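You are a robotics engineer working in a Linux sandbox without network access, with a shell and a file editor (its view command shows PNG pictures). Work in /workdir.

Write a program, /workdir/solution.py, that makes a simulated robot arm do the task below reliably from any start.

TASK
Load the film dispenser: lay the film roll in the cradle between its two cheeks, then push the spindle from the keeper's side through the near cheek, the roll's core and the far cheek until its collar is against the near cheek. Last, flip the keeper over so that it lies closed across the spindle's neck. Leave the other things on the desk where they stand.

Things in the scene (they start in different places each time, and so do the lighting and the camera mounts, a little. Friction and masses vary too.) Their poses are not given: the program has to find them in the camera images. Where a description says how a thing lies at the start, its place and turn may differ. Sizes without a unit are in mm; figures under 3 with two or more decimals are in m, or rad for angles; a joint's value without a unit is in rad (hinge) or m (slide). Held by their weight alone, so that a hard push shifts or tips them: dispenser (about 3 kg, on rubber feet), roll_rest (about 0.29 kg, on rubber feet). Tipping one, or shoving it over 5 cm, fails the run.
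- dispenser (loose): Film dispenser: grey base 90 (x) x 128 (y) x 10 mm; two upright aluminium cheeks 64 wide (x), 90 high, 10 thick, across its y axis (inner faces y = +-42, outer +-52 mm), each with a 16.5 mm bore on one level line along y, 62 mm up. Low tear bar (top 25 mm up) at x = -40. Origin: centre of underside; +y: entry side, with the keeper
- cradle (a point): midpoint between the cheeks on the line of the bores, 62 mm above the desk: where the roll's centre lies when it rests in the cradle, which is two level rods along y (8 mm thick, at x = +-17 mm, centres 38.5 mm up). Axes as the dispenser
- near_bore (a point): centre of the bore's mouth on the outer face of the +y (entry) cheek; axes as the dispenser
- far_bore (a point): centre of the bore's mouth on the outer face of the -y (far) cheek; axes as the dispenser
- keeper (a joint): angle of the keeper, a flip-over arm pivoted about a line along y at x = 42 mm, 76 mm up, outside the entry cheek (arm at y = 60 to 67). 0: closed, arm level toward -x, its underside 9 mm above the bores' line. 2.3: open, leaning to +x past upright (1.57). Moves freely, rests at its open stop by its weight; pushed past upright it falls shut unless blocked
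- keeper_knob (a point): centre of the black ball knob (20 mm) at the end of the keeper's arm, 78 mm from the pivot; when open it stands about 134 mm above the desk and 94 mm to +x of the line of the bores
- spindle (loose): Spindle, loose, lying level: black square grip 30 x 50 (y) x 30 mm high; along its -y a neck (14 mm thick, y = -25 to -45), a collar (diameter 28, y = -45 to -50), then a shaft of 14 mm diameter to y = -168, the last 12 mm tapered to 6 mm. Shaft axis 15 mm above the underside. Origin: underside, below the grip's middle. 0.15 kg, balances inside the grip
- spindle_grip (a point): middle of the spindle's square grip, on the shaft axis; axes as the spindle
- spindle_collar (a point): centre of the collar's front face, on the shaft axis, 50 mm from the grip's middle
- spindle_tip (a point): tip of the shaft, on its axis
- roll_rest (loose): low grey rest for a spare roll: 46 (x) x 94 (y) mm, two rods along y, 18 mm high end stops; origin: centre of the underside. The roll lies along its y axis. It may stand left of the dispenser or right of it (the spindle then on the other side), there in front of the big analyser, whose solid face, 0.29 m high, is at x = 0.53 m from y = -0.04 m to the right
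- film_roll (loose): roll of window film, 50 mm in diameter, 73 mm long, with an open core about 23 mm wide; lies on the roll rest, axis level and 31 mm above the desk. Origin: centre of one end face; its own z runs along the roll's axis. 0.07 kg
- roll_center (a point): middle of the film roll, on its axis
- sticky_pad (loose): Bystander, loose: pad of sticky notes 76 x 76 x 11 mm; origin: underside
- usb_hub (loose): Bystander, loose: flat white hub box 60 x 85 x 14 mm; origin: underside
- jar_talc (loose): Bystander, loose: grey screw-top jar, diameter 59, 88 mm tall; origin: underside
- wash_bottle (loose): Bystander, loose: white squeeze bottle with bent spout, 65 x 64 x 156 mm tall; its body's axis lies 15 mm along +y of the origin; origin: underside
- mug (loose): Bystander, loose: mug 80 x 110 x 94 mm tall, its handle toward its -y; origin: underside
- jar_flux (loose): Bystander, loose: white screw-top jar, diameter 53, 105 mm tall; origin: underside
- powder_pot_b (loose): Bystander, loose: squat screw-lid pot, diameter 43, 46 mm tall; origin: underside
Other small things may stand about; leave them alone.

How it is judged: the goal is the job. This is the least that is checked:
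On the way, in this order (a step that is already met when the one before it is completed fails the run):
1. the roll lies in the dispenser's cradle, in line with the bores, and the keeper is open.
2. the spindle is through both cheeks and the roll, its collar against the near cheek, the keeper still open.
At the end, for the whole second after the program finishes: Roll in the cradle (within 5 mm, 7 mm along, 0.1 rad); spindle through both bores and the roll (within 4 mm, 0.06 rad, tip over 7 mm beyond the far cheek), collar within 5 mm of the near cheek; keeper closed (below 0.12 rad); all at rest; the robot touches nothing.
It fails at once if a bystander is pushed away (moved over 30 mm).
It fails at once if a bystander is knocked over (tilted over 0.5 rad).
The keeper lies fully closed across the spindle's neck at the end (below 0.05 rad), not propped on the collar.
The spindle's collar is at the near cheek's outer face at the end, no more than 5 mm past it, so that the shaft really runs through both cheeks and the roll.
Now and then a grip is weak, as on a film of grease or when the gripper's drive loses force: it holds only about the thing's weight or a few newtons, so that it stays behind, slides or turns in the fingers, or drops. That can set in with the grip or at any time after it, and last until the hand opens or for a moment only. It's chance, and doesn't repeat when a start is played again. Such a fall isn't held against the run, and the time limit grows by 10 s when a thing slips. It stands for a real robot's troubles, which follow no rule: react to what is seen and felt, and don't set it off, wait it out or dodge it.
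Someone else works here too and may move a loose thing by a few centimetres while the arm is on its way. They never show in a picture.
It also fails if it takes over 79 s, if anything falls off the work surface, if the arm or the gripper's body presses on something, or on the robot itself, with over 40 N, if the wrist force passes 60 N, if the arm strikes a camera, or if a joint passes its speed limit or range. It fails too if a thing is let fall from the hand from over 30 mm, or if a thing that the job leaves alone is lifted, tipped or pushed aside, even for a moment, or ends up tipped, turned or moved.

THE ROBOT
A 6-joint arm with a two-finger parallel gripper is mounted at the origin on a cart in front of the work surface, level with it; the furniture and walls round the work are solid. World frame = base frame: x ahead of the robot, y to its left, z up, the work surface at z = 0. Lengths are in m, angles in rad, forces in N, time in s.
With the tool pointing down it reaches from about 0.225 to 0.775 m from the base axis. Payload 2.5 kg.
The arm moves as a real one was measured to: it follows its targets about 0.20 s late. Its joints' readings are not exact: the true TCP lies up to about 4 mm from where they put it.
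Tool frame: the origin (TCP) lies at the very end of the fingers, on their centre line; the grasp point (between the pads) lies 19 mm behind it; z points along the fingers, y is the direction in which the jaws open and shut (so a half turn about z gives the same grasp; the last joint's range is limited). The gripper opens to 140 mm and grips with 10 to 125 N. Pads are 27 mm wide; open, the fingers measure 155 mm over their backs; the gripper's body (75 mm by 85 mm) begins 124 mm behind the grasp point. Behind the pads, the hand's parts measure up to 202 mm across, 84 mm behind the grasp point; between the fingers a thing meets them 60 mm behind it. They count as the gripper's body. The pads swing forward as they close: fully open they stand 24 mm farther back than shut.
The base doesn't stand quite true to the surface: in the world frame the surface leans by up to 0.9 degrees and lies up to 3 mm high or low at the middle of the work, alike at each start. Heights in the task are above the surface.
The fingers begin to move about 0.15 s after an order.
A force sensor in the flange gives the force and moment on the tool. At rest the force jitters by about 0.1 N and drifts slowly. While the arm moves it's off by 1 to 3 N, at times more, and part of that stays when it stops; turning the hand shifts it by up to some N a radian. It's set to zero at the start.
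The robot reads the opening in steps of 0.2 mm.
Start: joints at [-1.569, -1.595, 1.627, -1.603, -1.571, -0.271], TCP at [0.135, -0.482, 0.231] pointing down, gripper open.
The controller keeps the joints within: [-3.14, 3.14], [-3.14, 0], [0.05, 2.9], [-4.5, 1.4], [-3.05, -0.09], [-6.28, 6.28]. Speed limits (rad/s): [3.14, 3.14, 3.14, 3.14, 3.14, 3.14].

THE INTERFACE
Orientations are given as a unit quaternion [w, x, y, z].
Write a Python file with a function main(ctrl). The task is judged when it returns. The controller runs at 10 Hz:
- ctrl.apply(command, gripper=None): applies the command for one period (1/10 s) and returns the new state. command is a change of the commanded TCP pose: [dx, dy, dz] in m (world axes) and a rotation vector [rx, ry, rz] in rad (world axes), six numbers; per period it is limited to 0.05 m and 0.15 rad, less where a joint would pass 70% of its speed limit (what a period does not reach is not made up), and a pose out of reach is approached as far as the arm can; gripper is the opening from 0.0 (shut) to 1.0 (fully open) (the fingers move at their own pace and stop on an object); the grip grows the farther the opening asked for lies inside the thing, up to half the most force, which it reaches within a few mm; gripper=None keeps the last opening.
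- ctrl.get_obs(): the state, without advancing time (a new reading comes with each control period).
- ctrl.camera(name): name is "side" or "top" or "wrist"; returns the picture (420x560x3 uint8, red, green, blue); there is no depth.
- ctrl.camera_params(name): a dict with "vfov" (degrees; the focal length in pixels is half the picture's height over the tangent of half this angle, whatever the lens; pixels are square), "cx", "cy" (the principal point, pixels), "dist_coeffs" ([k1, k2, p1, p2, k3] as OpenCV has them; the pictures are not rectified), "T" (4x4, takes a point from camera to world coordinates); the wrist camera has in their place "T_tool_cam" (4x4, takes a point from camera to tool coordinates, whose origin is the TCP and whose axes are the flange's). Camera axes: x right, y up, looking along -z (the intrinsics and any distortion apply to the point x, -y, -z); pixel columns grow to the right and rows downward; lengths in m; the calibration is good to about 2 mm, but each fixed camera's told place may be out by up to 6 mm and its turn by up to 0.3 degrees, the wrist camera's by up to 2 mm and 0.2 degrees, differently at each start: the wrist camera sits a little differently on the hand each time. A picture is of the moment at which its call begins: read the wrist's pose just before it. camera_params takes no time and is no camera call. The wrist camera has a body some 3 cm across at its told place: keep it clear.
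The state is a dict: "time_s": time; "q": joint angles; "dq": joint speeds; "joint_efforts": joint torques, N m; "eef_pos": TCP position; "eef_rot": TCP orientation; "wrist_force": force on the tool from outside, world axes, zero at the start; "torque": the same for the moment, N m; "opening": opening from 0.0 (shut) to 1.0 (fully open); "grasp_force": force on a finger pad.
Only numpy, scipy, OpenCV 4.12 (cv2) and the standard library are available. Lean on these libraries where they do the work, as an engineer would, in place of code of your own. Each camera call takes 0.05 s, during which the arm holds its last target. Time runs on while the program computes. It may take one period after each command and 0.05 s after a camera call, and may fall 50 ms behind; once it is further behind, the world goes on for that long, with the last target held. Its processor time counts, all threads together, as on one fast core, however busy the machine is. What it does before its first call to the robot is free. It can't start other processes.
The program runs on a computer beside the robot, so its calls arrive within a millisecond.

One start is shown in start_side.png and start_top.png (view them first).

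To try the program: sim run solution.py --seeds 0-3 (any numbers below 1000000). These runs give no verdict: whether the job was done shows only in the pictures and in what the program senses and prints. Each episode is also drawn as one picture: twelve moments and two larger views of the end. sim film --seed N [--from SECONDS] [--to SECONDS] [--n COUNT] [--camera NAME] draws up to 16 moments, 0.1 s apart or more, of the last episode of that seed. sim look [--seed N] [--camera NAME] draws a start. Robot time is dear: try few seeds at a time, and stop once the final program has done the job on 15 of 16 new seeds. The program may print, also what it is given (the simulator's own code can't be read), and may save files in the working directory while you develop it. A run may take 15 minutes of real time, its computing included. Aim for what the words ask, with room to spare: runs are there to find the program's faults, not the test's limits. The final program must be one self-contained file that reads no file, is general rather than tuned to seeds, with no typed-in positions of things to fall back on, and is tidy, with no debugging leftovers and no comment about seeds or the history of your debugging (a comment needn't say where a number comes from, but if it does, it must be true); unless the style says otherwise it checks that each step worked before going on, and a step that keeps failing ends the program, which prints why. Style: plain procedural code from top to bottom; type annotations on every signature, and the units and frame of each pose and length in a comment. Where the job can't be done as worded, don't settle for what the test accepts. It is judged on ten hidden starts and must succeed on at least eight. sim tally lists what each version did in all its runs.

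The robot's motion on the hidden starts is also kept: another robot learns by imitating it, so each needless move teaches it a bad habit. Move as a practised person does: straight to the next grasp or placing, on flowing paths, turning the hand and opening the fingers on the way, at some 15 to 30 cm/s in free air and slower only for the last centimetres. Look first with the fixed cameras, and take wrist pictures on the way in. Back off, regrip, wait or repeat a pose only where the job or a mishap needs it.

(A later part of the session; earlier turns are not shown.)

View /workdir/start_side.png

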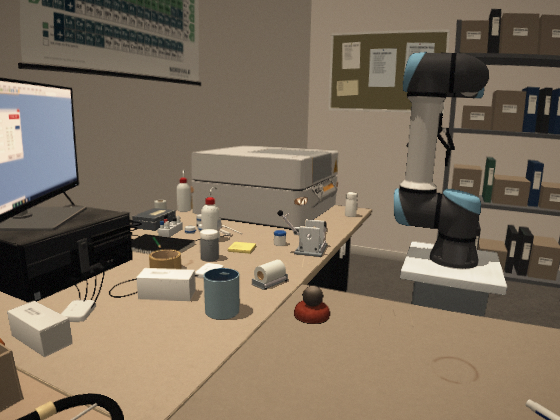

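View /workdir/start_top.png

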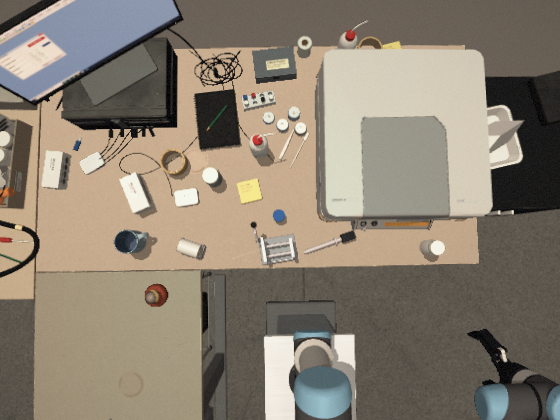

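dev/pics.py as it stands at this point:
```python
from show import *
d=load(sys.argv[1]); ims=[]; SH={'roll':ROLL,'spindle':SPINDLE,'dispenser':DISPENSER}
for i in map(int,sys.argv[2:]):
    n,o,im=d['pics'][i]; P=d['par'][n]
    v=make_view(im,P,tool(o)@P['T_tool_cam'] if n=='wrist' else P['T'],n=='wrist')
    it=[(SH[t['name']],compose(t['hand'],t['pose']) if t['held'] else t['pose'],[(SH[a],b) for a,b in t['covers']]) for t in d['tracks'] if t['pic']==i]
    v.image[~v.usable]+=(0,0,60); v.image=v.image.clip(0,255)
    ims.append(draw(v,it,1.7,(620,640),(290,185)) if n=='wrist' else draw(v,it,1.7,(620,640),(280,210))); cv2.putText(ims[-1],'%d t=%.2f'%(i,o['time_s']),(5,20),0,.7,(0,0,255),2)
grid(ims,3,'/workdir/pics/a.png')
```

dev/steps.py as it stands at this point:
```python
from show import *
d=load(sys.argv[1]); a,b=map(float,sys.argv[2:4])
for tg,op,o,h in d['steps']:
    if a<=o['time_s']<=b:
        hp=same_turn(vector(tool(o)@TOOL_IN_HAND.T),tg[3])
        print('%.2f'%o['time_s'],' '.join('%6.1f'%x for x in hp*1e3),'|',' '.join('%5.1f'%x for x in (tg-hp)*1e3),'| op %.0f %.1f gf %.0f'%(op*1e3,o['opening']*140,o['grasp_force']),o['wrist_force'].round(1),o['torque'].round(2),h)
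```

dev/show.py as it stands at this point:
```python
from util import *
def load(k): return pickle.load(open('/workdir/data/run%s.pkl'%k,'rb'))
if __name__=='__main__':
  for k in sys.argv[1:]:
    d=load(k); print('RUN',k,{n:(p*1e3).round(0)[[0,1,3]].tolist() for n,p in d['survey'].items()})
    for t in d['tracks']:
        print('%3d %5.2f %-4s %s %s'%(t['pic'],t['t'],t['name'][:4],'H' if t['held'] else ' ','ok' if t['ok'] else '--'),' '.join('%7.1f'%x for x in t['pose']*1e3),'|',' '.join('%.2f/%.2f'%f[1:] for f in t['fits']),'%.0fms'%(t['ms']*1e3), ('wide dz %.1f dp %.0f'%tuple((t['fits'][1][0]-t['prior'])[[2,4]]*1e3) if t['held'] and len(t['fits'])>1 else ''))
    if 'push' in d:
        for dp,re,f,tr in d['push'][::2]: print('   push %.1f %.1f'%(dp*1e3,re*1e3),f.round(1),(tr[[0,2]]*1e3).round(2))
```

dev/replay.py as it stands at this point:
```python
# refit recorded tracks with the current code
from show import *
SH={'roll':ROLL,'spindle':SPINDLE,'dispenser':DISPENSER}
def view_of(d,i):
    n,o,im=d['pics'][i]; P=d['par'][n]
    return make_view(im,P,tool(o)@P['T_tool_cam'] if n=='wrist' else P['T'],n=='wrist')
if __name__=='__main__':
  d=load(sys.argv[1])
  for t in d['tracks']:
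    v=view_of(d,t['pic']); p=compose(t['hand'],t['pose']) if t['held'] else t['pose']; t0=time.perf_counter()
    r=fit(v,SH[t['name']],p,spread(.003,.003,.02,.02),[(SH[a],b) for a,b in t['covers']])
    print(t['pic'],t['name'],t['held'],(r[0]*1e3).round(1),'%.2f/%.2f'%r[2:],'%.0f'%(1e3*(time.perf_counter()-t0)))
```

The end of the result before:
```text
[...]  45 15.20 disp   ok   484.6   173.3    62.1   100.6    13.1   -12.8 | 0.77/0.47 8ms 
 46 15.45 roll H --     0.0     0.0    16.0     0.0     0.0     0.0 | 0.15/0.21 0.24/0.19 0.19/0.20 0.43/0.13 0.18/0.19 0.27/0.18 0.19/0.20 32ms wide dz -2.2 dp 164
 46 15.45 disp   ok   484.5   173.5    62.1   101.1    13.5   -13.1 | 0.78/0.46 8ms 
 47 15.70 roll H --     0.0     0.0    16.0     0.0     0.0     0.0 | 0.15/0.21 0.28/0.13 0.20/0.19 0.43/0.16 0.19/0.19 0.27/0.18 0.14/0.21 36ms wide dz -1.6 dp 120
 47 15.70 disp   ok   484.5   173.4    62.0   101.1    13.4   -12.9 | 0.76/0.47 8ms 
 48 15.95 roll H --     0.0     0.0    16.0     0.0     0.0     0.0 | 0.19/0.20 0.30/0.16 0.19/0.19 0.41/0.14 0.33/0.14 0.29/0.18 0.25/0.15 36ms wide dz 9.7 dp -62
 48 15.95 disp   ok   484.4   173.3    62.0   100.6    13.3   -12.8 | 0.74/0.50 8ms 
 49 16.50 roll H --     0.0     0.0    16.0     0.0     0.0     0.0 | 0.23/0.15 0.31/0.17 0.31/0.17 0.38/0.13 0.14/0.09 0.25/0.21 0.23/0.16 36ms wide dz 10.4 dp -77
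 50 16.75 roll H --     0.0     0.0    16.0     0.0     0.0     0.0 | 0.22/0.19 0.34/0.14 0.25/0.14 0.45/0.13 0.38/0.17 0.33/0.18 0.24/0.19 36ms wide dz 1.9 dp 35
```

```bash
cd /workdir; python3 dev/pics.py 1 4 6 8 9 12 18; python3 dev/steps.py 1 3.5 7; python3 dev/show.py 2 | tail -62;  python3 dev/steps.py 2 11.8 13.0;python3 dev/steps.py 2 19.6 24
```

View /workdir/pics/a.png

View /workdir/pics/film_5_2.png

```text
3.52  440.0  -58.9   36.3  -43.4    9.3    0.1 |  -0.2   0.2 -14.8  -0.7  -0.1  -0.1 | op 66 66.1 gf 0 [ 0.2 -0.6 -0.2] [-0.01 -0.01  0.  ] None
3.67  439.9  -58.7   25.9  -43.9    9.3    0.2 |  -0.2  -0.1  -9.7  -0.7   0.0  -0.2 | op 66 66.1 gf 0 [ 0.  -0.7 -0.4] [ 0.01 -0.01 -0.  ] None
3.77  439.8  -58.8   20.8  -44.2    9.3    0.2 |  -0.1  -0.1  -5.7  -0.3  -0.0  -0.2 | op 66 66.1 gf 0 [ 0.5 -0.6 -0.3] [-0.01 -0.01  0.01] None
3.88  439.7  -58.8   17.6  -44.5    9.4    0.2 |   0.0  -0.0  -2.5  -0.1  -0.1  -0.2 | op 66 66.1 gf 0 [ 0.1 -0.6 -0.5] [-0.01 -0.01 -0.01] None
3.98  439.7  -58.8   16.0  -44.5    9.4    0.2 |   0.0  -0.0  -0.9  -0.0  -0.1  -0.2 | op 38 66.1 gf 0 [ 0.3 -0.5  0. ] [-0.01 -0.01  0.01] None
4.08  439.6  -58.8   15.4  -44.6    9.3    0.2 |   0.1  -0.0  -0.3   0.0  -0.0  -0.2 | op 38 56.1 gf 0 [ 0.  -0.4 -0.1] [-0.02 -0.01  0.01] None
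4.17  439.6  -58.9   15.6  -44.5    8.9    0.1 |   0.1   0.1  -0.4  -0.1   0.4  -0.1 | op 38 46.8 gf 61 [-6.5  0.8 13.8] [0.56 2.24 0.02] None
4.33  439.5  -58.9   15.8  -44.5    9.0    0.2 |   0.1  -0.0   5.4  -0.1   0.3  -0.2 | op 38 46.6 gf 61 [-3.6 -0.2  4.2] [0.19 1.24 0.02] roll
4.42  439.5  -58.8   18.6  -44.5    9.6    0.7 |   0.2  -0.3  18.4  -0.0  -0.3  -0.7 | op 38 46.6 gf 62 [ 0.1 -0.4 -2. ] [-0.02 -0.01 -0.  ] roll
4.58  439.7  -59.0   31.4  -44.6    9.5    0.5 |   0.0  -0.2  25.2   0.0  -0.2  -0.5 | op 38 46.6 gf 62 [ 0.1 -0.2 -1.8] [-0.01 -0.02  0.01] roll
4.67  439.7  -59.1   44.7  -44.7    9.8    1.3 |  -0.1  -0.1  44.3   0.3  -0.5  -1.3 | op 38 46.6 gf 62 [ 0.1 -0.5 -2.6] [-0.01  0.01 -0.  ] roll
4.83  440.3  -59.0   75.2  -44.1    9.2    0.0 |  -2.4   9.1  39.7   6.0  -0.0  -0.6 | op 38 46.6 gf 62 [ 0.2 -0.7 -1.8] [-0.11 -0.03 -0.01] roll
4.92  439.4  -53.7   95.5  -40.8    9.2   -0.1 |  -6.7  32.7  36.7  21.8  -0.2  -2.2 | op 38 46.6 gf 62 [ 1.1 -2.5 -2. ] [-0.3  -0.07  0.  ] roll
5.08  435.7  -31.4  121.3  -26.0    8.7   -2.4 |  -7.6  37.5  14.8  24.7   0.1  -1.3 | op 38 46.6 gf 62 [ 1.5 -2.3 -0.1] [-0.15 -0.03  0.  ] roll
5.17  432.5  -11.5  129.9  -13.1    8.5   -3.2 |  -4.7  51.6   9.4  34.2   0.1  -2.5 | op 38 46.6 gf 62 [ 0.1 -2.6 -0.7] [-0.19  0.03  0.  ] roll
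5.38  429.5   31.1  137.9   15.1    8.5   -5.2 |   4.7  38.8   5.4  20.0  -0.5  -2.0 | op 38 46.6 gf 62 [-0.  -1.6 -1.1] [-0.12  0.09 -0.  ] roll
5.53  433.2   58.1  141.7   29.5    8.1   -6.5 |  12.2  42.8   4.5  25.0  -0.9  -2.8 | op 38 46.6 gf 62 [-0.4 -1.4 -1.3] [-0.13  0.1  -0.  ] roll
5.62  440.0   79.6  144.3   42.1    7.6   -7.9 |  19.3  48.4   4.2  29.2  -0.7  -2.9 | op 38 46.6 gf 62 [-0.3 -1.2 -0.8] [-0.07  0.1   0.  ] roll
5.78  453.8  113.0  147.4   62.9    7.1  -10.0 |  16.2  35.1  -0.1  21.8  -0.5  -2.1 | op 38 46.6 gf 62 [ 0.6 -0.7 -0.9] [ 0.03  0.02 -0.01] roll
5.88  462.8  131.6  147.3   74.6    6.8  -11.3 |  18.0  36.5  -9.4  22.5  -0.4  -1.9 | op 38 46.6 gf 62 [-0.5  0.3 -0.5] [-0.02  0.03 -0.  ] roll
6.03  475.4  156.5  140.7   90.4    6.7  -12.8 |   7.9  16.4 -18.9  10.4  -0.1  -0.1 | op 38 46.6 gf 62 [ 0.   0.3 -0.2] [ 0.13 -0.05 -0.  ] roll
6.12  480.0  165.6  131.1   96.3    6.6  -13.1 |   3.6   7.4 -27.0   4.5  -0.0   0.2 | op 38 46.6 gf 62 [ 0.4 -0.4 -0.5] [ 0.1  -0.01  0.  ] roll
6.28  482.7  171.3  112.2  100.0    6.8  -12.3 |   1.2   2.0 -20.7   3.7   1.6  -0.4 | op 38 46.6 gf 62 [ 0.2  0.  -1.1] [0.04 0.01 0.01] roll
6.38  483.6  172.5  101.1  102.0    7.4  -12.7 |   0.5   0.9 -22.4   1.8   1.0  -0.0 | op 38 46.6 gf 62 [-0.4 -0.1  0.9] [-0.03  0.1  -0.  ] roll
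6.53  485.8  172.1   87.3  102.5    5.6  -17.7 |  -1.5   1.1 -17.6   0.1   3.4   5.5 | op 38 46.6 gf 65 [ -1.4 -14.1  25.9] [-3.52  0.36  0.04] roll
6.62  486.2  171.5   80.3  101.8    4.8  -17.7 |  -0.3   0.6   6.9   0.7   0.8  -0.1 | op 38 46.6 gf 67 [ -0.  -15.7  24.1] [-4.07  0.08 -0.  ] roll
6.72  486.1  171.6   81.9  101.7    5.2  -17.6 |  -0.2   0.5   5.3   0.7   0.4  -0.1 | op 38 46.6 gf 65 [ 1.4 -3.9  4.7] [-1.03 -0.29 -0.04] roll
6.83  485.5  172.2   84.8  102.4    6.3  -16.5 |   0.2  -0.2   8.4   0.1  -0.7  -1.2 | op 38 46.6 gf 64 [-0.1 -0.4 -1.8] [0.01 0.03 0.01] roll
6.97  485.6  172.1   90.9  102.5    5.7  -17.1 |  -0.0  -0.1  12.3  -0.0  -0.2  -0.6 | op 38 46.6 gf 64 [ 0.1 -0.2 -1.7] [ 0.    0.03 -0.  ] roll
 37 13.84 disp   ok   470.9    76.6    60.1  -186.6     9.5   -10.6 | 0.58/0.24 8ms 
 38 14.09 spin H ok    -0.6     4.9     9.2    -0.9     2.6    63.3 | 0.74/0.39 0.75/0.39 16ms wide dz 1.0 dp 13
 38 14.09 disp   ok   470.6    77.3    60.0  -186.8     9.4   -10.4 | 0.62/0.45 4ms 
 39 14.34 spin H ok    -0.6     4.9     9.2    -1.0     2.6    64.5 | 0.69/0.38 0.69/0.38 0.56/0.38 0.58/0.39 0.33/0.38 0.52/0.37 0.69/0.38 44ms wide dz -1.0 dp -3
 39 14.34 disp   ok   470.8    77.8    60.0  -187.5     9.3   -10.5 | 0.68/0.77 8ms 
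 40 14.59 spin H ok    -0.6     4.9     9.2    -0.8     2.6    65.8 | 0.60/0.39 0.61/0.40 0.44/0.40 0.59/0.41 0.39/0.39 0.41/0.40 0.61/0.40 44ms wide dz -1.5 dp 9
 40 14.59 disp   ok   470.7    77.8    60.1  -187.6     9.1   -10.6 | 0.65/0.90 8ms 
 41 14.84 spin H ok    -0.6     5.0     9.2    -0.7     2.6    66.7 | 0.71/0.39 0.71/0.39 0.55/0.40 0.70/0.41 0.47/0.39 0.50/0.40 0.72/0.39 48ms wide dz -1.1 dp -2
 41 14.84 disp   ok   470.7    77.8    60.1  -189.6     9.0   -10.6 | 0.68/0.74 8ms 
 42 15.09 spin H ok    -0.6     5.0     9.2    -0.8     2.7    65.4 | 0.76/0.37 0.77/0.37 16ms wide dz -0.1 dp 10
 42 15.09 disp   ok   470.8    77.6    60.0  -191.4     8.7   -10.5 | 0.64/0.51 8ms 
 43 15.34 spin H ok    -0.6     5.0     9.2    -0.7     2.7    64.7 | 0.87/0.37 0.87/0.37 16ms wide dz 0.1 dp 6
 43 15.34 disp   --   470.8    77.6    60.0  -191.4     8.7   -10.5 | 0.89/0.11 4ms 
 44 15.59 spin H ok    -0.6     5.0     9.2    -0.7     2.7    64.6 | 0.88/0.37 0.88/0.37 12ms wide dz 0.6 dp 1
 44 15.59 disp   --   470.8    77.6    60.0  -191.4     8.7   -10.5 | 0.92/0.08 8ms 
 45 15.94 spin H ok    -0.7     4.9     9.2    -0.9     2.7    64.6 | 0.81/0.37 0.80/0.37 12ms wide dz -1.0 dp -8
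 45 15.94 disp   --   470.8    77.6    60.0  -191.4     8.7   -10.5 | 0.87/0.14 4ms 
 46 16.19 spin H ok    -0.7     4.9     9.2    -1.0     2.7    64.5 | 0.82/0.37 0.83/0.37 12ms wide dz 0.2 dp 1
 46 16.19 disp   ok   470.7    76.5    60.0  -191.1     8.4   -10.4 | 0.86/0.16 8ms 
 47 16.44 spin H ok    -0.7     4.9     9.2    -1.2     2.7    64.5 | 0.81/0.37 0.82/0.37 12ms wide dz -0.4 dp 1
 47 16.44 disp   ok   470.6    76.3    60.0  -191.4     8.5   -10.5 | 0.77/0.21 8ms 
 48 16.69 spin H ok    -0.6     4.9     9.2    -1.0     2.8    64.6 | 0.78/0.37 0.79/0.37 16ms wide dz -0.7 dp 6
 48 16.69 disp   ok   470.4    76.1    59.9  -193.2     8.8   -10.5 | 0.75/0.27 8ms 
 49 16.94 spin H ok    -0.6     4.8     9.1    -0.9     2.8    65.1 | 0.79/0.36 0.81/0.36 12ms wide dz -0.6 dp 5
 49 16.94 disp   ok   470.3    76.1    59.8  -195.3     9.0   -10.5 | 0.64/0.38 8ms 
 50 17.19 spin H ok    -0.6     4.8     9.1    -0.8     2.8    65.4 | 0.78/0.33 0.79/0.33 16ms wide dz -0.7 dp 3
 50 17.19 disp   ok   470.3    76.0    59.7  -196.0     8.9   -10.3 | 0.64/0.58 8ms 
 51 17.44 spin H ok    -0.7     4.8     9.1    -0.6     2.8    65.6 | 0.77/0.30 0.78/0.30 12ms wide dz -0.7 dp 3
 51 17.44 disp   ok   470.2    75.9    59.9  -195.0     8.9   -10.1 | 0.73/0.71 8ms 
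 52 17.69 spin H ok    -0.7     4.8     9.1    -0.6     2.8    65.6 | 0.78/0.27 0.79/0.27 12ms wide dz -0.5 dp 1
 52 17.69 disp   ok   470.2    75.9    60.0  -195.3     9.0    -9.9 | 0.78/0.73 8ms 
 53 17.94 spin H ok    -0.7     4.8     9.1    -0.6     2.8    66.0 | 0.81/0.24 0.82/0.24 12ms wide dz -0.8 dp 2
 53 17.94 disp   ok   470.3    75.9    60.1  -193.8     8.9    -9.9 | 0.81/0.70 8ms 
 54 18.19 spin H ok    -0.7     4.8     9.1    -0.6     2.8    66.1 | 0.78/0.22 0.78/0.22 12ms wide dz -1.0 dp 5
 54 18.19 disp   ok   470.4    76.0    60.1  -193.9     9.0    -9.7 | 0.81/0.81 12ms 
 55 18.44 spin H ok    -0.7     4.8     9.1    -0.6     2.8    66.4 | 0.76/0.19 0.77/0.19 20ms wide dz -1.0 dp 8
 55 18.44 disp   ok   470.5    76.0    60.1  -194.1     9.0    -9.5 | 0.80/0.77 12ms 
 56 18.69 spin H ok    -0.7     4.8     9.1    -0.6     2.8    66.6 | 0.75/0.19 0.76/0.19 12ms wide dz -1.1 dp 8
 56 18.69 disp   ok   470.6    76.0    60.0  -193.7     9.0    -9.1 | 0.77/0.82 8ms 
 57 18.94 spin H ok    -0.7     4.8     9.0    -0.6     2.8    66.7 | 0.75/0.19 0.76/0.19 16ms wide dz -1.2 dp 9
 57 18.94 disp   ok   470.5    76.2    60.1  -191.8     8.8    -9.0 | 0.72/0.87 12ms 
 58 19.19 spin H ok    -0.7     4.8     9.0    -0.6     2.8    66.7 | 0.79/0.12 0.81/0.12 12ms wide dz -0.4 dp 12
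 58 19.19 disp   ok   470.5    76.2    60.1  -191.3     8.7    -8.8 | 0.74/0.93 12ms 
 59 19.44 spin H ok    -0.7     4.7     9.0    -0.6     2.8    66.6 | 0.83/0.11 0.84/0.11 8ms wide dz -0.4 dp 12
 59 19.44 disp   ok   470.5    76.2    60.2  -190.8     8.7    -8.7 | 0.74/0.93 12ms 
 60 19.99 disp   ok   470.5    76.3    60.3  -190.5     8.6    -8.7 | 0.73/0.93 8ms 
 60 19.99 spin   ok   489.8   177.2    57.4  -184.8     4.6    47.4 | 0.89/0.22 4ms 
   push -4.0 -8.0 [0.1 0.3 0. ] [0. 0.]
   push 1.9 -2.9 [ 0.2  0.  -0.1] [0. 0.]
   push 7.3 2.2 [ 0.  -0.  -0.5] [0. 0.]
   push 13.1 7.9 [-0.1 -0.5 -0.4] [0. 0.]
   push 25.2 15.0 [-0.1 -0.  -0. ] [0. 0.]
   push 43.2 28.4 [-0.3 -0.3 -0.2] [0. 0.]
   push 61.2 45.9 [-0.2 -0.2 -1. ] [0. 0.]
   push 79.2 63.9 [-0.1 -0.3 -0. ] [ 0.   -0.02]
   push 90.6 80.7 [-0.1 -0.7 -0.3] [ 0.   -0.02]
   push 96.8 91.1 [ 0.4 -0.3 -0. ] [ 0.   -0.02]
   push 103.2 97.8 [-0.1 -0.1  0.2] [ 0.   -0.02]
   push 110.1 104.3 [ 0.3 -0.5  0.1] [ 0.   -0.02]
   push 114.9 110.8 [-0.1  0.  -0.3] [ 0.   -0.02]
   push 117.2 115.2 [-0.1 -0.2 -0.3] [ 0.   -0.02]
   push 119.2 117.6 [ 0.3 -0.3 -0.5] [ 0.   -0.02]
11.89  461.5 -117.1    7.5 -265.0    9.7  -99.9 |   0.5  -0.0  -5.4   0.0  -0.3  -0.1 | op 46 46.0 gf 0 [-0.9 -1.2  0. ] [0.05 0.19 0.02] None
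11.99  461.7 -117.1    4.4 -265.1    9.5  -99.8 |   0.3  -0.0  -2.3   0.1  -0.2  -0.2 | op 46 46.0 gf 0 [-0.9 -1.   0.5] [0.05 0.19 0.02] None
12.09  461.9 -117.2    3.0 -265.0    9.5  -99.9 |   0.1  -0.0  -0.9   0.0  -0.1  -0.1 | op 33 46.0 gf 0 [-0.7 -1.1  0.2] [0.05 0.17 0.01] None
12.19  461.9 -117.2    2.5 -265.0    9.3  -99.9 |   0.1  -0.0   0.6  -0.0   0.0  -0.1 | op 32 36.0 gf 0 [-0.9 -0.8  0.1] [0.05 0.18 0.02] None
12.29  461.9 -117.2    2.7 -265.0    9.4  -99.8 |   0.1  -0.0   1.1   0.0  -0.0  -0.2 | op 31 31.6 gf 2 [-0.8 -0.9 -1.3] [0.08 0.24 0.02] None
12.39  461.9 -117.1    3.2 -265.0    9.4  -99.8 |   0.1  -0.1   1.4  -0.0  -0.1  -0.2 | op 30 30.8 gf 9 [-0.8 -1.  -1.1] [0.08 0.22 0.03] None
12.49  461.9 -117.1    3.8 -264.9    9.4  -99.7 |   0.1  -0.1   0.7  -0.0  -0.0  -0.3 | op 18 30.2 gf 19 [-0.6 -1.4 -1.4] [0.06 0.22 0.01] None
12.59  461.9 -117.1    4.2 -265.0    9.4  -99.7 |   0.1  -0.1   0.3   0.0  -0.0  -0.3 | op 18 27.7 gf 63 [-0.9 -1.3 -1.4] [0.07 0.21 0.03] None
12.74  461.8 -117.1    4.7 -265.0    9.5  -99.4 |  -0.4   0.0   5.9   0.0  -0.2  -0.6 | op 18 27.7 gf 63 [-0.7 -0.9 -1.7] [0.07 0.22 0.01] spindle
12.84  461.3 -117.0    7.9 -265.0    9.7  -98.9 |  -1.5   0.2  18.5   0.1  -0.3  -1.1 | op 18 27.7 gf 63 [-0.5 -0.5 -2.3] [0.08 0.22 0.02] spindle
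12.99  460.3 -116.9   20.7 -265.0    9.5  -99.3 |  -2.4   0.4  25.1  -0.0  -0.1  -0.7 | op 18 27.7 gf 63 [-0.6 -1.1 -2.1] [0.08 0.21 0.02] spindle
19.69  489.6  171.4   52.0 -190.0    8.5   -8.8 |   0.0   0.1  -0.1  -0.6  -1.1   0.2 | op 18 27.7 gf 63 [ 1.6  8.1 -1.9] [ 3.03 -0.75 -0.03] spindle
19.79  489.6  171.6   52.0 -190.0    8.5   -8.7 |   0.0  -0.1  -0.1  -0.6  -1.1   0.1 | op 50 27.7 gf 63 [ 1.1  5.4 -1.6] [ 2.03 -0.58 -0.01] None
19.89  489.5  171.4   51.9 -190.3    7.5   -8.6 |   0.1   0.0   0.0  -0.3  -0.2  -0.1 | op 50 37.4 gf 0 [-0.8 -0.6 -0.3] [ 0.02 -0.01  0.  ] None
19.99  489.6  171.3   52.0 -190.5    7.1   -8.6 |   0.0   0.1  -0.0  -0.1   0.2   0.0 | op 50 49.9 gf 0 [-0.5 -0.5 -0.2] [0.02 0.01 0.01] None
20.14  489.5  171.4   52.2 -190.6    7.2   -8.4 |   0.2   0.8   5.7   0.0   0.3  -0.3 | op 50 49.9 gf 0 [-0.3 -0.5 -0.6] [0.   0.01 0.01] None
20.24  489.5  171.9   55.4 -190.7    7.2   -8.0 |   1.3   2.3  18.3   0.1   0.7  -0.7 | op 50 49.9 gf 0 [-0.6 -0.9 -1.4] [-0.01  0.02  0.02] None
20.34  490.3  173.0   64.5 -190.6    7.4   -7.9 |   4.6   3.0  27.5   0.1   1.0  -0.8 | op 90 49.9 gf 0 [-0.6 -1.6 -1.2] [0.01 0.04 0.02] None
20.44  493.2  174.6   78.6 -190.5    7.9   -8.2 |  12.3   2.0  30.0   0.0   0.8  -0.5 | op 90 59.9 gf 0 [-1.2 -0.6  0.2] [0.03 0.1  0.01] None
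20.54  500.2  175.5   94.2 -190.4    8.4   -8.8 |  23.2  -1.1  23.0  -0.1   0.3   0.1 | op 90 84.8 gf 0 [-1.5 -0.6 -0.2] [0.04 0.13 0.02] None
20.64  512.3  175.2  107.0 -190.2    8.7   -9.4 |  29.2  -4.6  14.4  -0.2  -0.0   0.7 | op 90 89.9 gf 0 [-1.3 -0.   0.5] [0.06 0.08 0.01] None
20.74  527.8  172.8  115.3 -190.3    8.8   -9.5 |  29.4  -9.0   6.5  -0.2  -0.2   0.8 | op 90 89.9 gf 0 [-0.7 -0.1  1. ] [0.06 0.01 0.02] None
20.84  543.1  168.0  119.3 -190.2    8.8   -9.3 |  19.8 -17.5   2.4  -0.3  -0.1   0.6 | op 90 89.9 gf 0 [-0.4 -0.4  0.2] [ 0.12 -0.1   0.02] None
20.94  554.0  159.2  120.8 -190.2    8.7   -8.9 |   6.8 -22.0   0.8  -0.3  -0.0   0.2 | op 90 89.9 gf 0 [-0.  -0.8  0. ] [ 0.06 -0.14  0.01] None
21.04  558.2  147.8  121.2 -190.5    8.6   -8.8 |  -4.5 -20.5   0.2   0.0   0.0   0.1 | op 90 89.9 gf 0 [0.1 0.1 0.5] [-0.   -0.13  0.01] None
21.14  556.3  137.0  121.4 -190.7    8.5   -8.7 | -13.5 -10.6  -0.0   0.2   0.1  -0.1 | op 90 89.9 gf 0 [-0.1 -1.6 -0.1] [-0.09 -0.09  0.02] None
21.24  549.6  130.8  121.4 -190.9    8.5   -8.6 | -17.3  -2.3  -0.1   0.4   0.2  -0.1 | op 90 89.9 gf 0 [-0.5 -0.7 -0.3] [-0.08 -0.04  0.02] None
21.34  540.5  129.1  121.4 -190.8    8.5   -8.6 | -18.5   1.4  -0.2   0.3   0.1  -0.1 | op 90 89.9 gf 0 [-0.3 -1.1  0.1] [-0.04 -0.    0.01] None
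21.44  533.9  129.8  123.7 -190.3   10.9  -18.3 | -22.4   2.7  -2.6  -0.2  -2.3   9.6 | op 90 90.1 gf 11 [21.2  1.6 21.7] [ 0.74 -8.25  0.39] None
21.54  523.9  130.8  123.3 -190.4    9.7  -14.7 |  10.0  -1.0   0.4   0.1   1.2  -3.6 | op 90 89.9 gf 0 [-3.  -0.6 -1.2] [0.04 0.27 0.01] None
21.64  525.5  130.7  122.7 -190.3    9.8  -13.6 |   8.4  -0.9   1.0  -0.0   1.2  -4.7 | op 90 89.9 gf 0 [-0.8 -0.9 -0.1] [ 0.02 -0.    0.02] None
21.74  530.2  130.2  123.2 -190.4   10.4  -16.2 |   3.7  -0.4   0.5   0.1   0.5  -2.1 | op 90 89.9 gf 0 [-0.5 -0.9 -0. ] [-0.   -0.06  0.02] None
21.84  532.5  129.9  123.4 -190.4   10.6  -17.4 |   1.5  -0.1   0.2   0.1   0.3  -0.9 | op 90 89.9 gf 0 [-0.2 -1.4 -0.4] [-0.   -0.04  0.01] None
```

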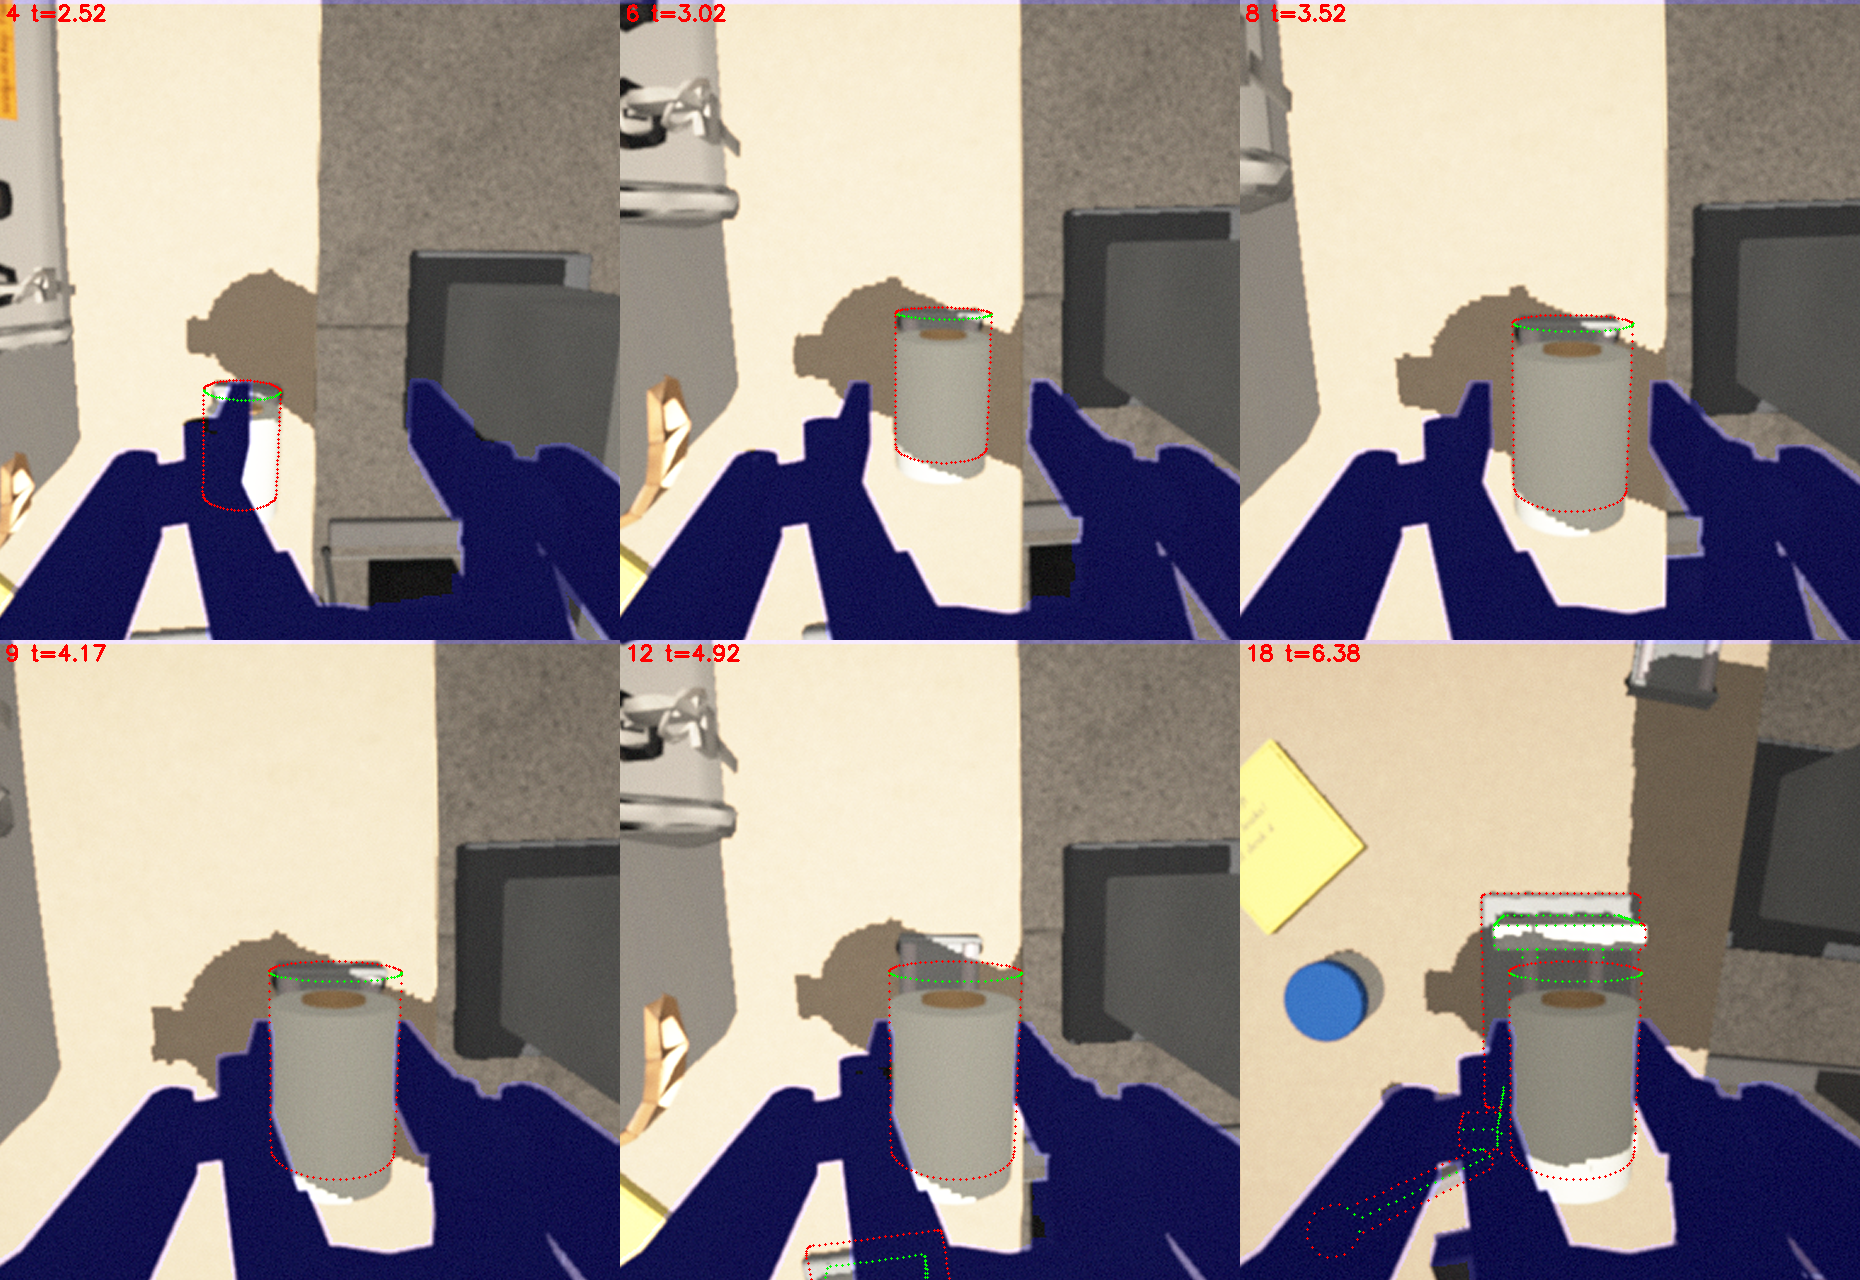

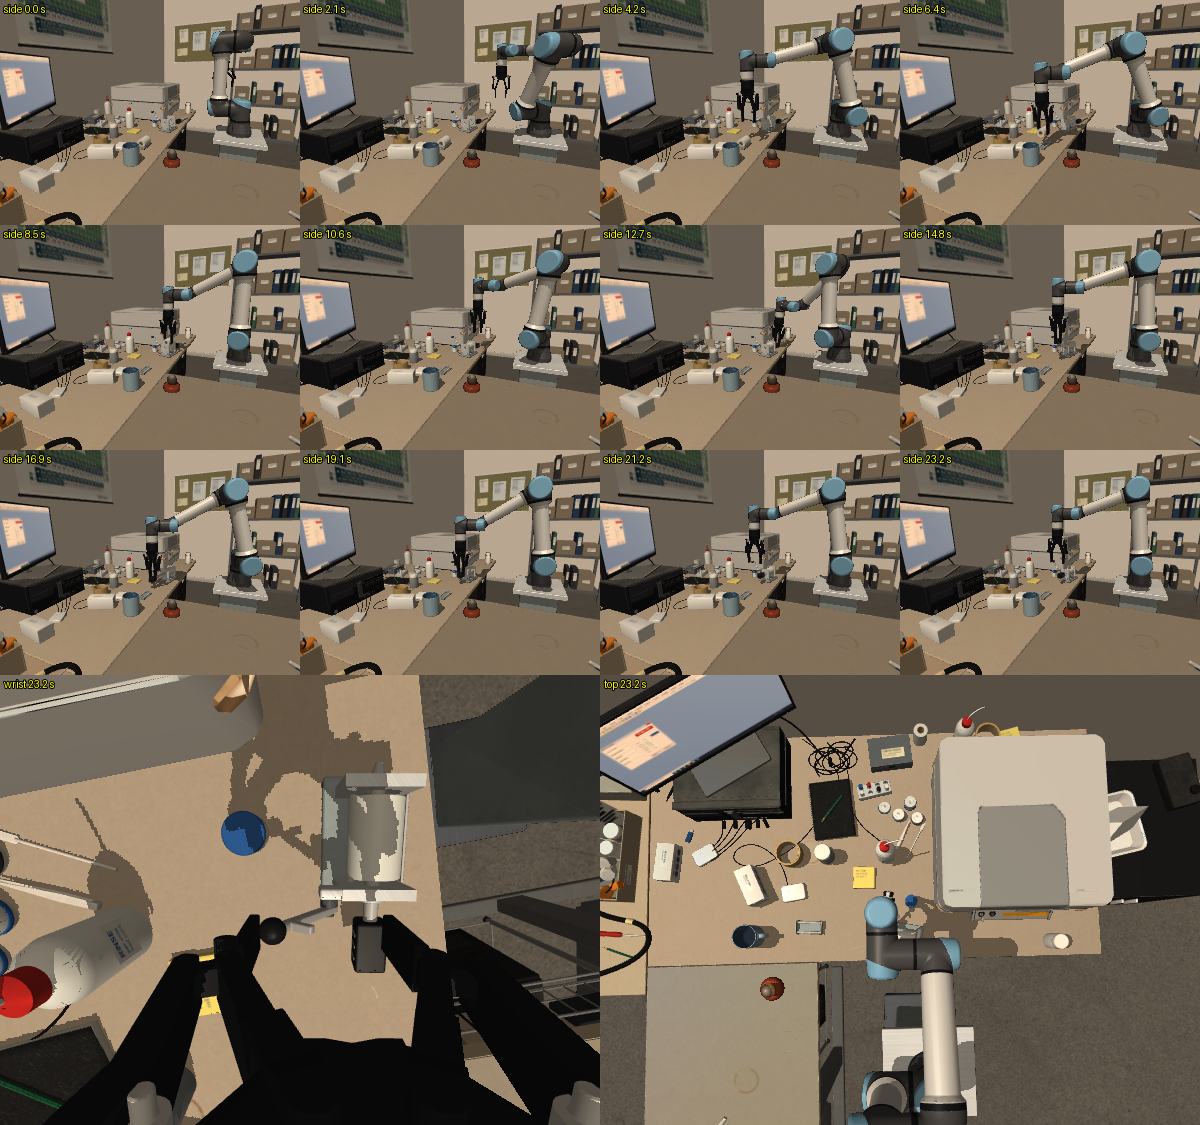

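```bash
cd /workdir; cat > dev/t5.py <<'E'
from replay import *
mk={'old':ROLL}
for nm,r,b in [('core11.5',11.5,0),('core12.5',12.5,0),('c12b1',12,1),('c12b2',12,2),('c13b1',13,1)]:
    prof=[(-36.5,25),(36.5,25)] if not b else [(-36.5,25-b),(-36.5+b,25),(36.5-b,25),(36.5,25-b)]
    mk[nm]=make_shape([lathe(prof,sides=32),lathe([(-36.6,r),(36.6,r)])],3)
sv=pickle.load(open('data/survey0.pkl','rb')); W=sv['par']['wrist']
cases=[(make_view(im,W,tool(o)@W['T_tool_cam'],True),shift(.471,-.0105,.03,.298),[]) for t,n,o,im in sv['pics'] if t in('roll_hi','roll_lo')]
d=load(1)
for i in (5,6,8): cases.append((view_of(d,i),along(shift(.4397,-.059,.031,-.044),y=.0105),[]))
for t in d['tracks']:
    if t['held'] and t['pic'] in(9,12,18): cases.append((view_of(d,t['pic']),compose(t['hand'],shift(y=.0105,z=.016)),[(SH[a],b) for a,b in t['covers']]))
d=load(0)
for t in d['tracks']:
    if t['name']=='roll' and t['pic'] in(5,8,9,14,21,22,23): cases.append((view_of(d,t['pic']),compose(t['hand'],t['pose']) if t['held'] else t['pose'],[(SH[a],b) for a,b in t['covers']]))
for nm,sh in mk.items():
    print(nm)
    for dy in (0,-.0105,.0105):
        r=[fit(v,sh,along(p,y=dy),spread(.002,.002,.02,.003),c,(4,3)) for v,p,c in cases]
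        print('  ',' '.join('%.2f'%x[2] for x in r),'' if dy else ' dy/dz '+' '.join('%.1f/%.1f'%tuple(compose(inverse(c[1]),x[0])[1:3]*1e3) for x,c in zip(r,cases)))
sh=mk['c12b1']
grid([draw(v,[(sh,fit(v,sh,p,spread(.002,.002,.02,.003),c,(4,3))[0],c)],4,(440,600)) for v,p,c in [cases[i] for i in (1,4,6,7,9,11,13,14)]],4,'pics/a.png')
E
python3 dev/t5.py
```

View /workdir/pics/a.png

```text
old
   0.80 0.76 0.67 0.63 0.68 0.59 0.56 0.61 0.88 0.88 0.80 0.87 0.56 0.45 0.49  dy/dz 0.5/-0.4 0.6/-1.6 2.3/-1.8 2.0/-1.4 2.0/-2.0 2.0/-2.9 2.1/-3.1 2.1/-3.5 0.3/-1.9 -0.0/0.0 -0.1/0.4 0.0/-0.0 -0.2/0.9 -0.3/0.6 -0.4/-1.9
   0.56 0.59 0.59 0.63 0.59 0.41 0.22 0.21 0.63 0.60 0.46 0.26 0.40 0.26 0.44 
   0.46 0.42 0.45 0.48 0.46 0.26 0.23 0.27 0.57 0.53 0.37 0.42 0.26 0.37 0.44 
core11.5
   0.74 0.71 0.64 0.60 0.64 0.54 0.52 0.57 0.77 0.76 0.72 0.80 0.58 0.54 0.52  dy/dz 0.7/-0.8 0.9/-2.0 2.3/-1.7 2.1/-1.5 2.1/-2.2 2.1/-3.0 2.2/-3.2 2.3/-3.7 0.3/-1.8 -0.0/0.0 0.0/0.2 0.1/-0.2 -0.1/0.5 0.1/-0.6 -0.0/-2.6
   0.56 0.62 0.53 0.59 0.55 0.38 0.18 0.18 0.59 0.62 0.46 0.22 0.35 0.26 0.44 
   0.40 0.37 0.40 0.42 0.43 0.25 0.21 0.25 0.56 0.45 0.29 0.32 0.23 0.29 0.36 
core12.5
   0.74 0.72 0.67 0.62 0.65 0.56 0.55 0.58 0.76 0.76 0.73 0.77 0.58 0.58 0.52  dy/dz 0.7/-0.8 0.8/-1.9 2.1/-1.5 1.9/-1.2 2.0/-2.0 2.0/-2.9 2.1/-3.1 2.1/-3.5 0.2/-1.7 -0.0/0.0 -0.1/0.3 0.0/-0.1 -0.1/0.6 0.0/-0.5 -0.2/-2.2
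   0.56 0.62 0.52 0.58 0.55 0.39 0.16 0.18 0.59 0.62 0.45 0.22 0.34 0.26 0.44 
   0.40 0.36 0.40 0.42 0.42 0.24 0.21 0.24 0.55 0.45 0.28 0.31 0.23 0.28 0.36 
c12b1
   0.77 0.80 0.74 0.72 0.71 0.57 0.53 0.59 0.75 0.75 0.73 0.74 0.49 0.36 0.59  dy/dz 1.8/-1.9 0.8/-1.0 2.0/-0.5 1.9/-0.4 1.7/-0.9 1.6/-1.5 1.5/-1.6 1.7/-1.9 0.3/-0.9 -0.1/1.1 -0.2/1.5 0.0/1.0 -0.3/1.8 0.1/1.5 -1.8/0.9
   0.66 0.69 0.55 0.64 0.59 0.39 0.19 0.15 0.66 0.67 0.52 0.27 0.20 0.30 0.44 
   0.45 0.42 0.46 0.48 0.48 0.30 0.25 0.30 0.63 0.53 0.33 0.36 0.26 0.34 0.42 
c12b2
   0.76 0.77 0.73 0.73 0.71 0.55 0.52 0.56 0.73 0.71 0.68 0.71 0.49 0.34 0.57  dy/dz 2.1/-1.8 0.7/0.3 1.7/1.0 1.6/0.7 1.4/0.4 1.0/0.1 0.8/0.3 1.3/-0.2 0.1/0.2 -0.2/2.2 -0.4/2.9 -0.3/2.5 -0.5/3.0 0.2/2.1 -0.6/0.2
   0.65 0.69 0.56 0.64 0.59 0.39 0.18 0.15 0.67 0.68 0.53 0.28 0.33 0.30 0.44 
   0.45 0.42 0.46 0.48 0.47 0.29 0.25 0.29 0.63 0.54 0.33 0.37 0.27 0.33 0.42 
c13b1
   0.76 0.81 0.76 0.74 0.73 0.61 0.58 0.62 0.75 0.75 0.70 0.69 0.47 0.39 0.55  dy/dz 1.7/-1.8 0.7/-0.8 1.8/-0.2 1.7/-0.2 1.5/-0.5 1.3/-1.3 1.3/-1.4 1.3/-1.5 0.3/-0.9 -0.1/1.2 -0.3/1.6 -0.0/1.1 -0.4/2.0 -0.4/1.7 -1.3/0.2
   0.66 0.69 0.55 0.64 0.58 0.40 0.18 0.15 0.66 0.68 0.52 0.27 0.20 0.29 0.44 
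   0.44 0.42 0.47 0.48 0.47 0.28 0.24 0.29 0.63 0.54 0.32 0.35 0.27 0.32 0.41
```

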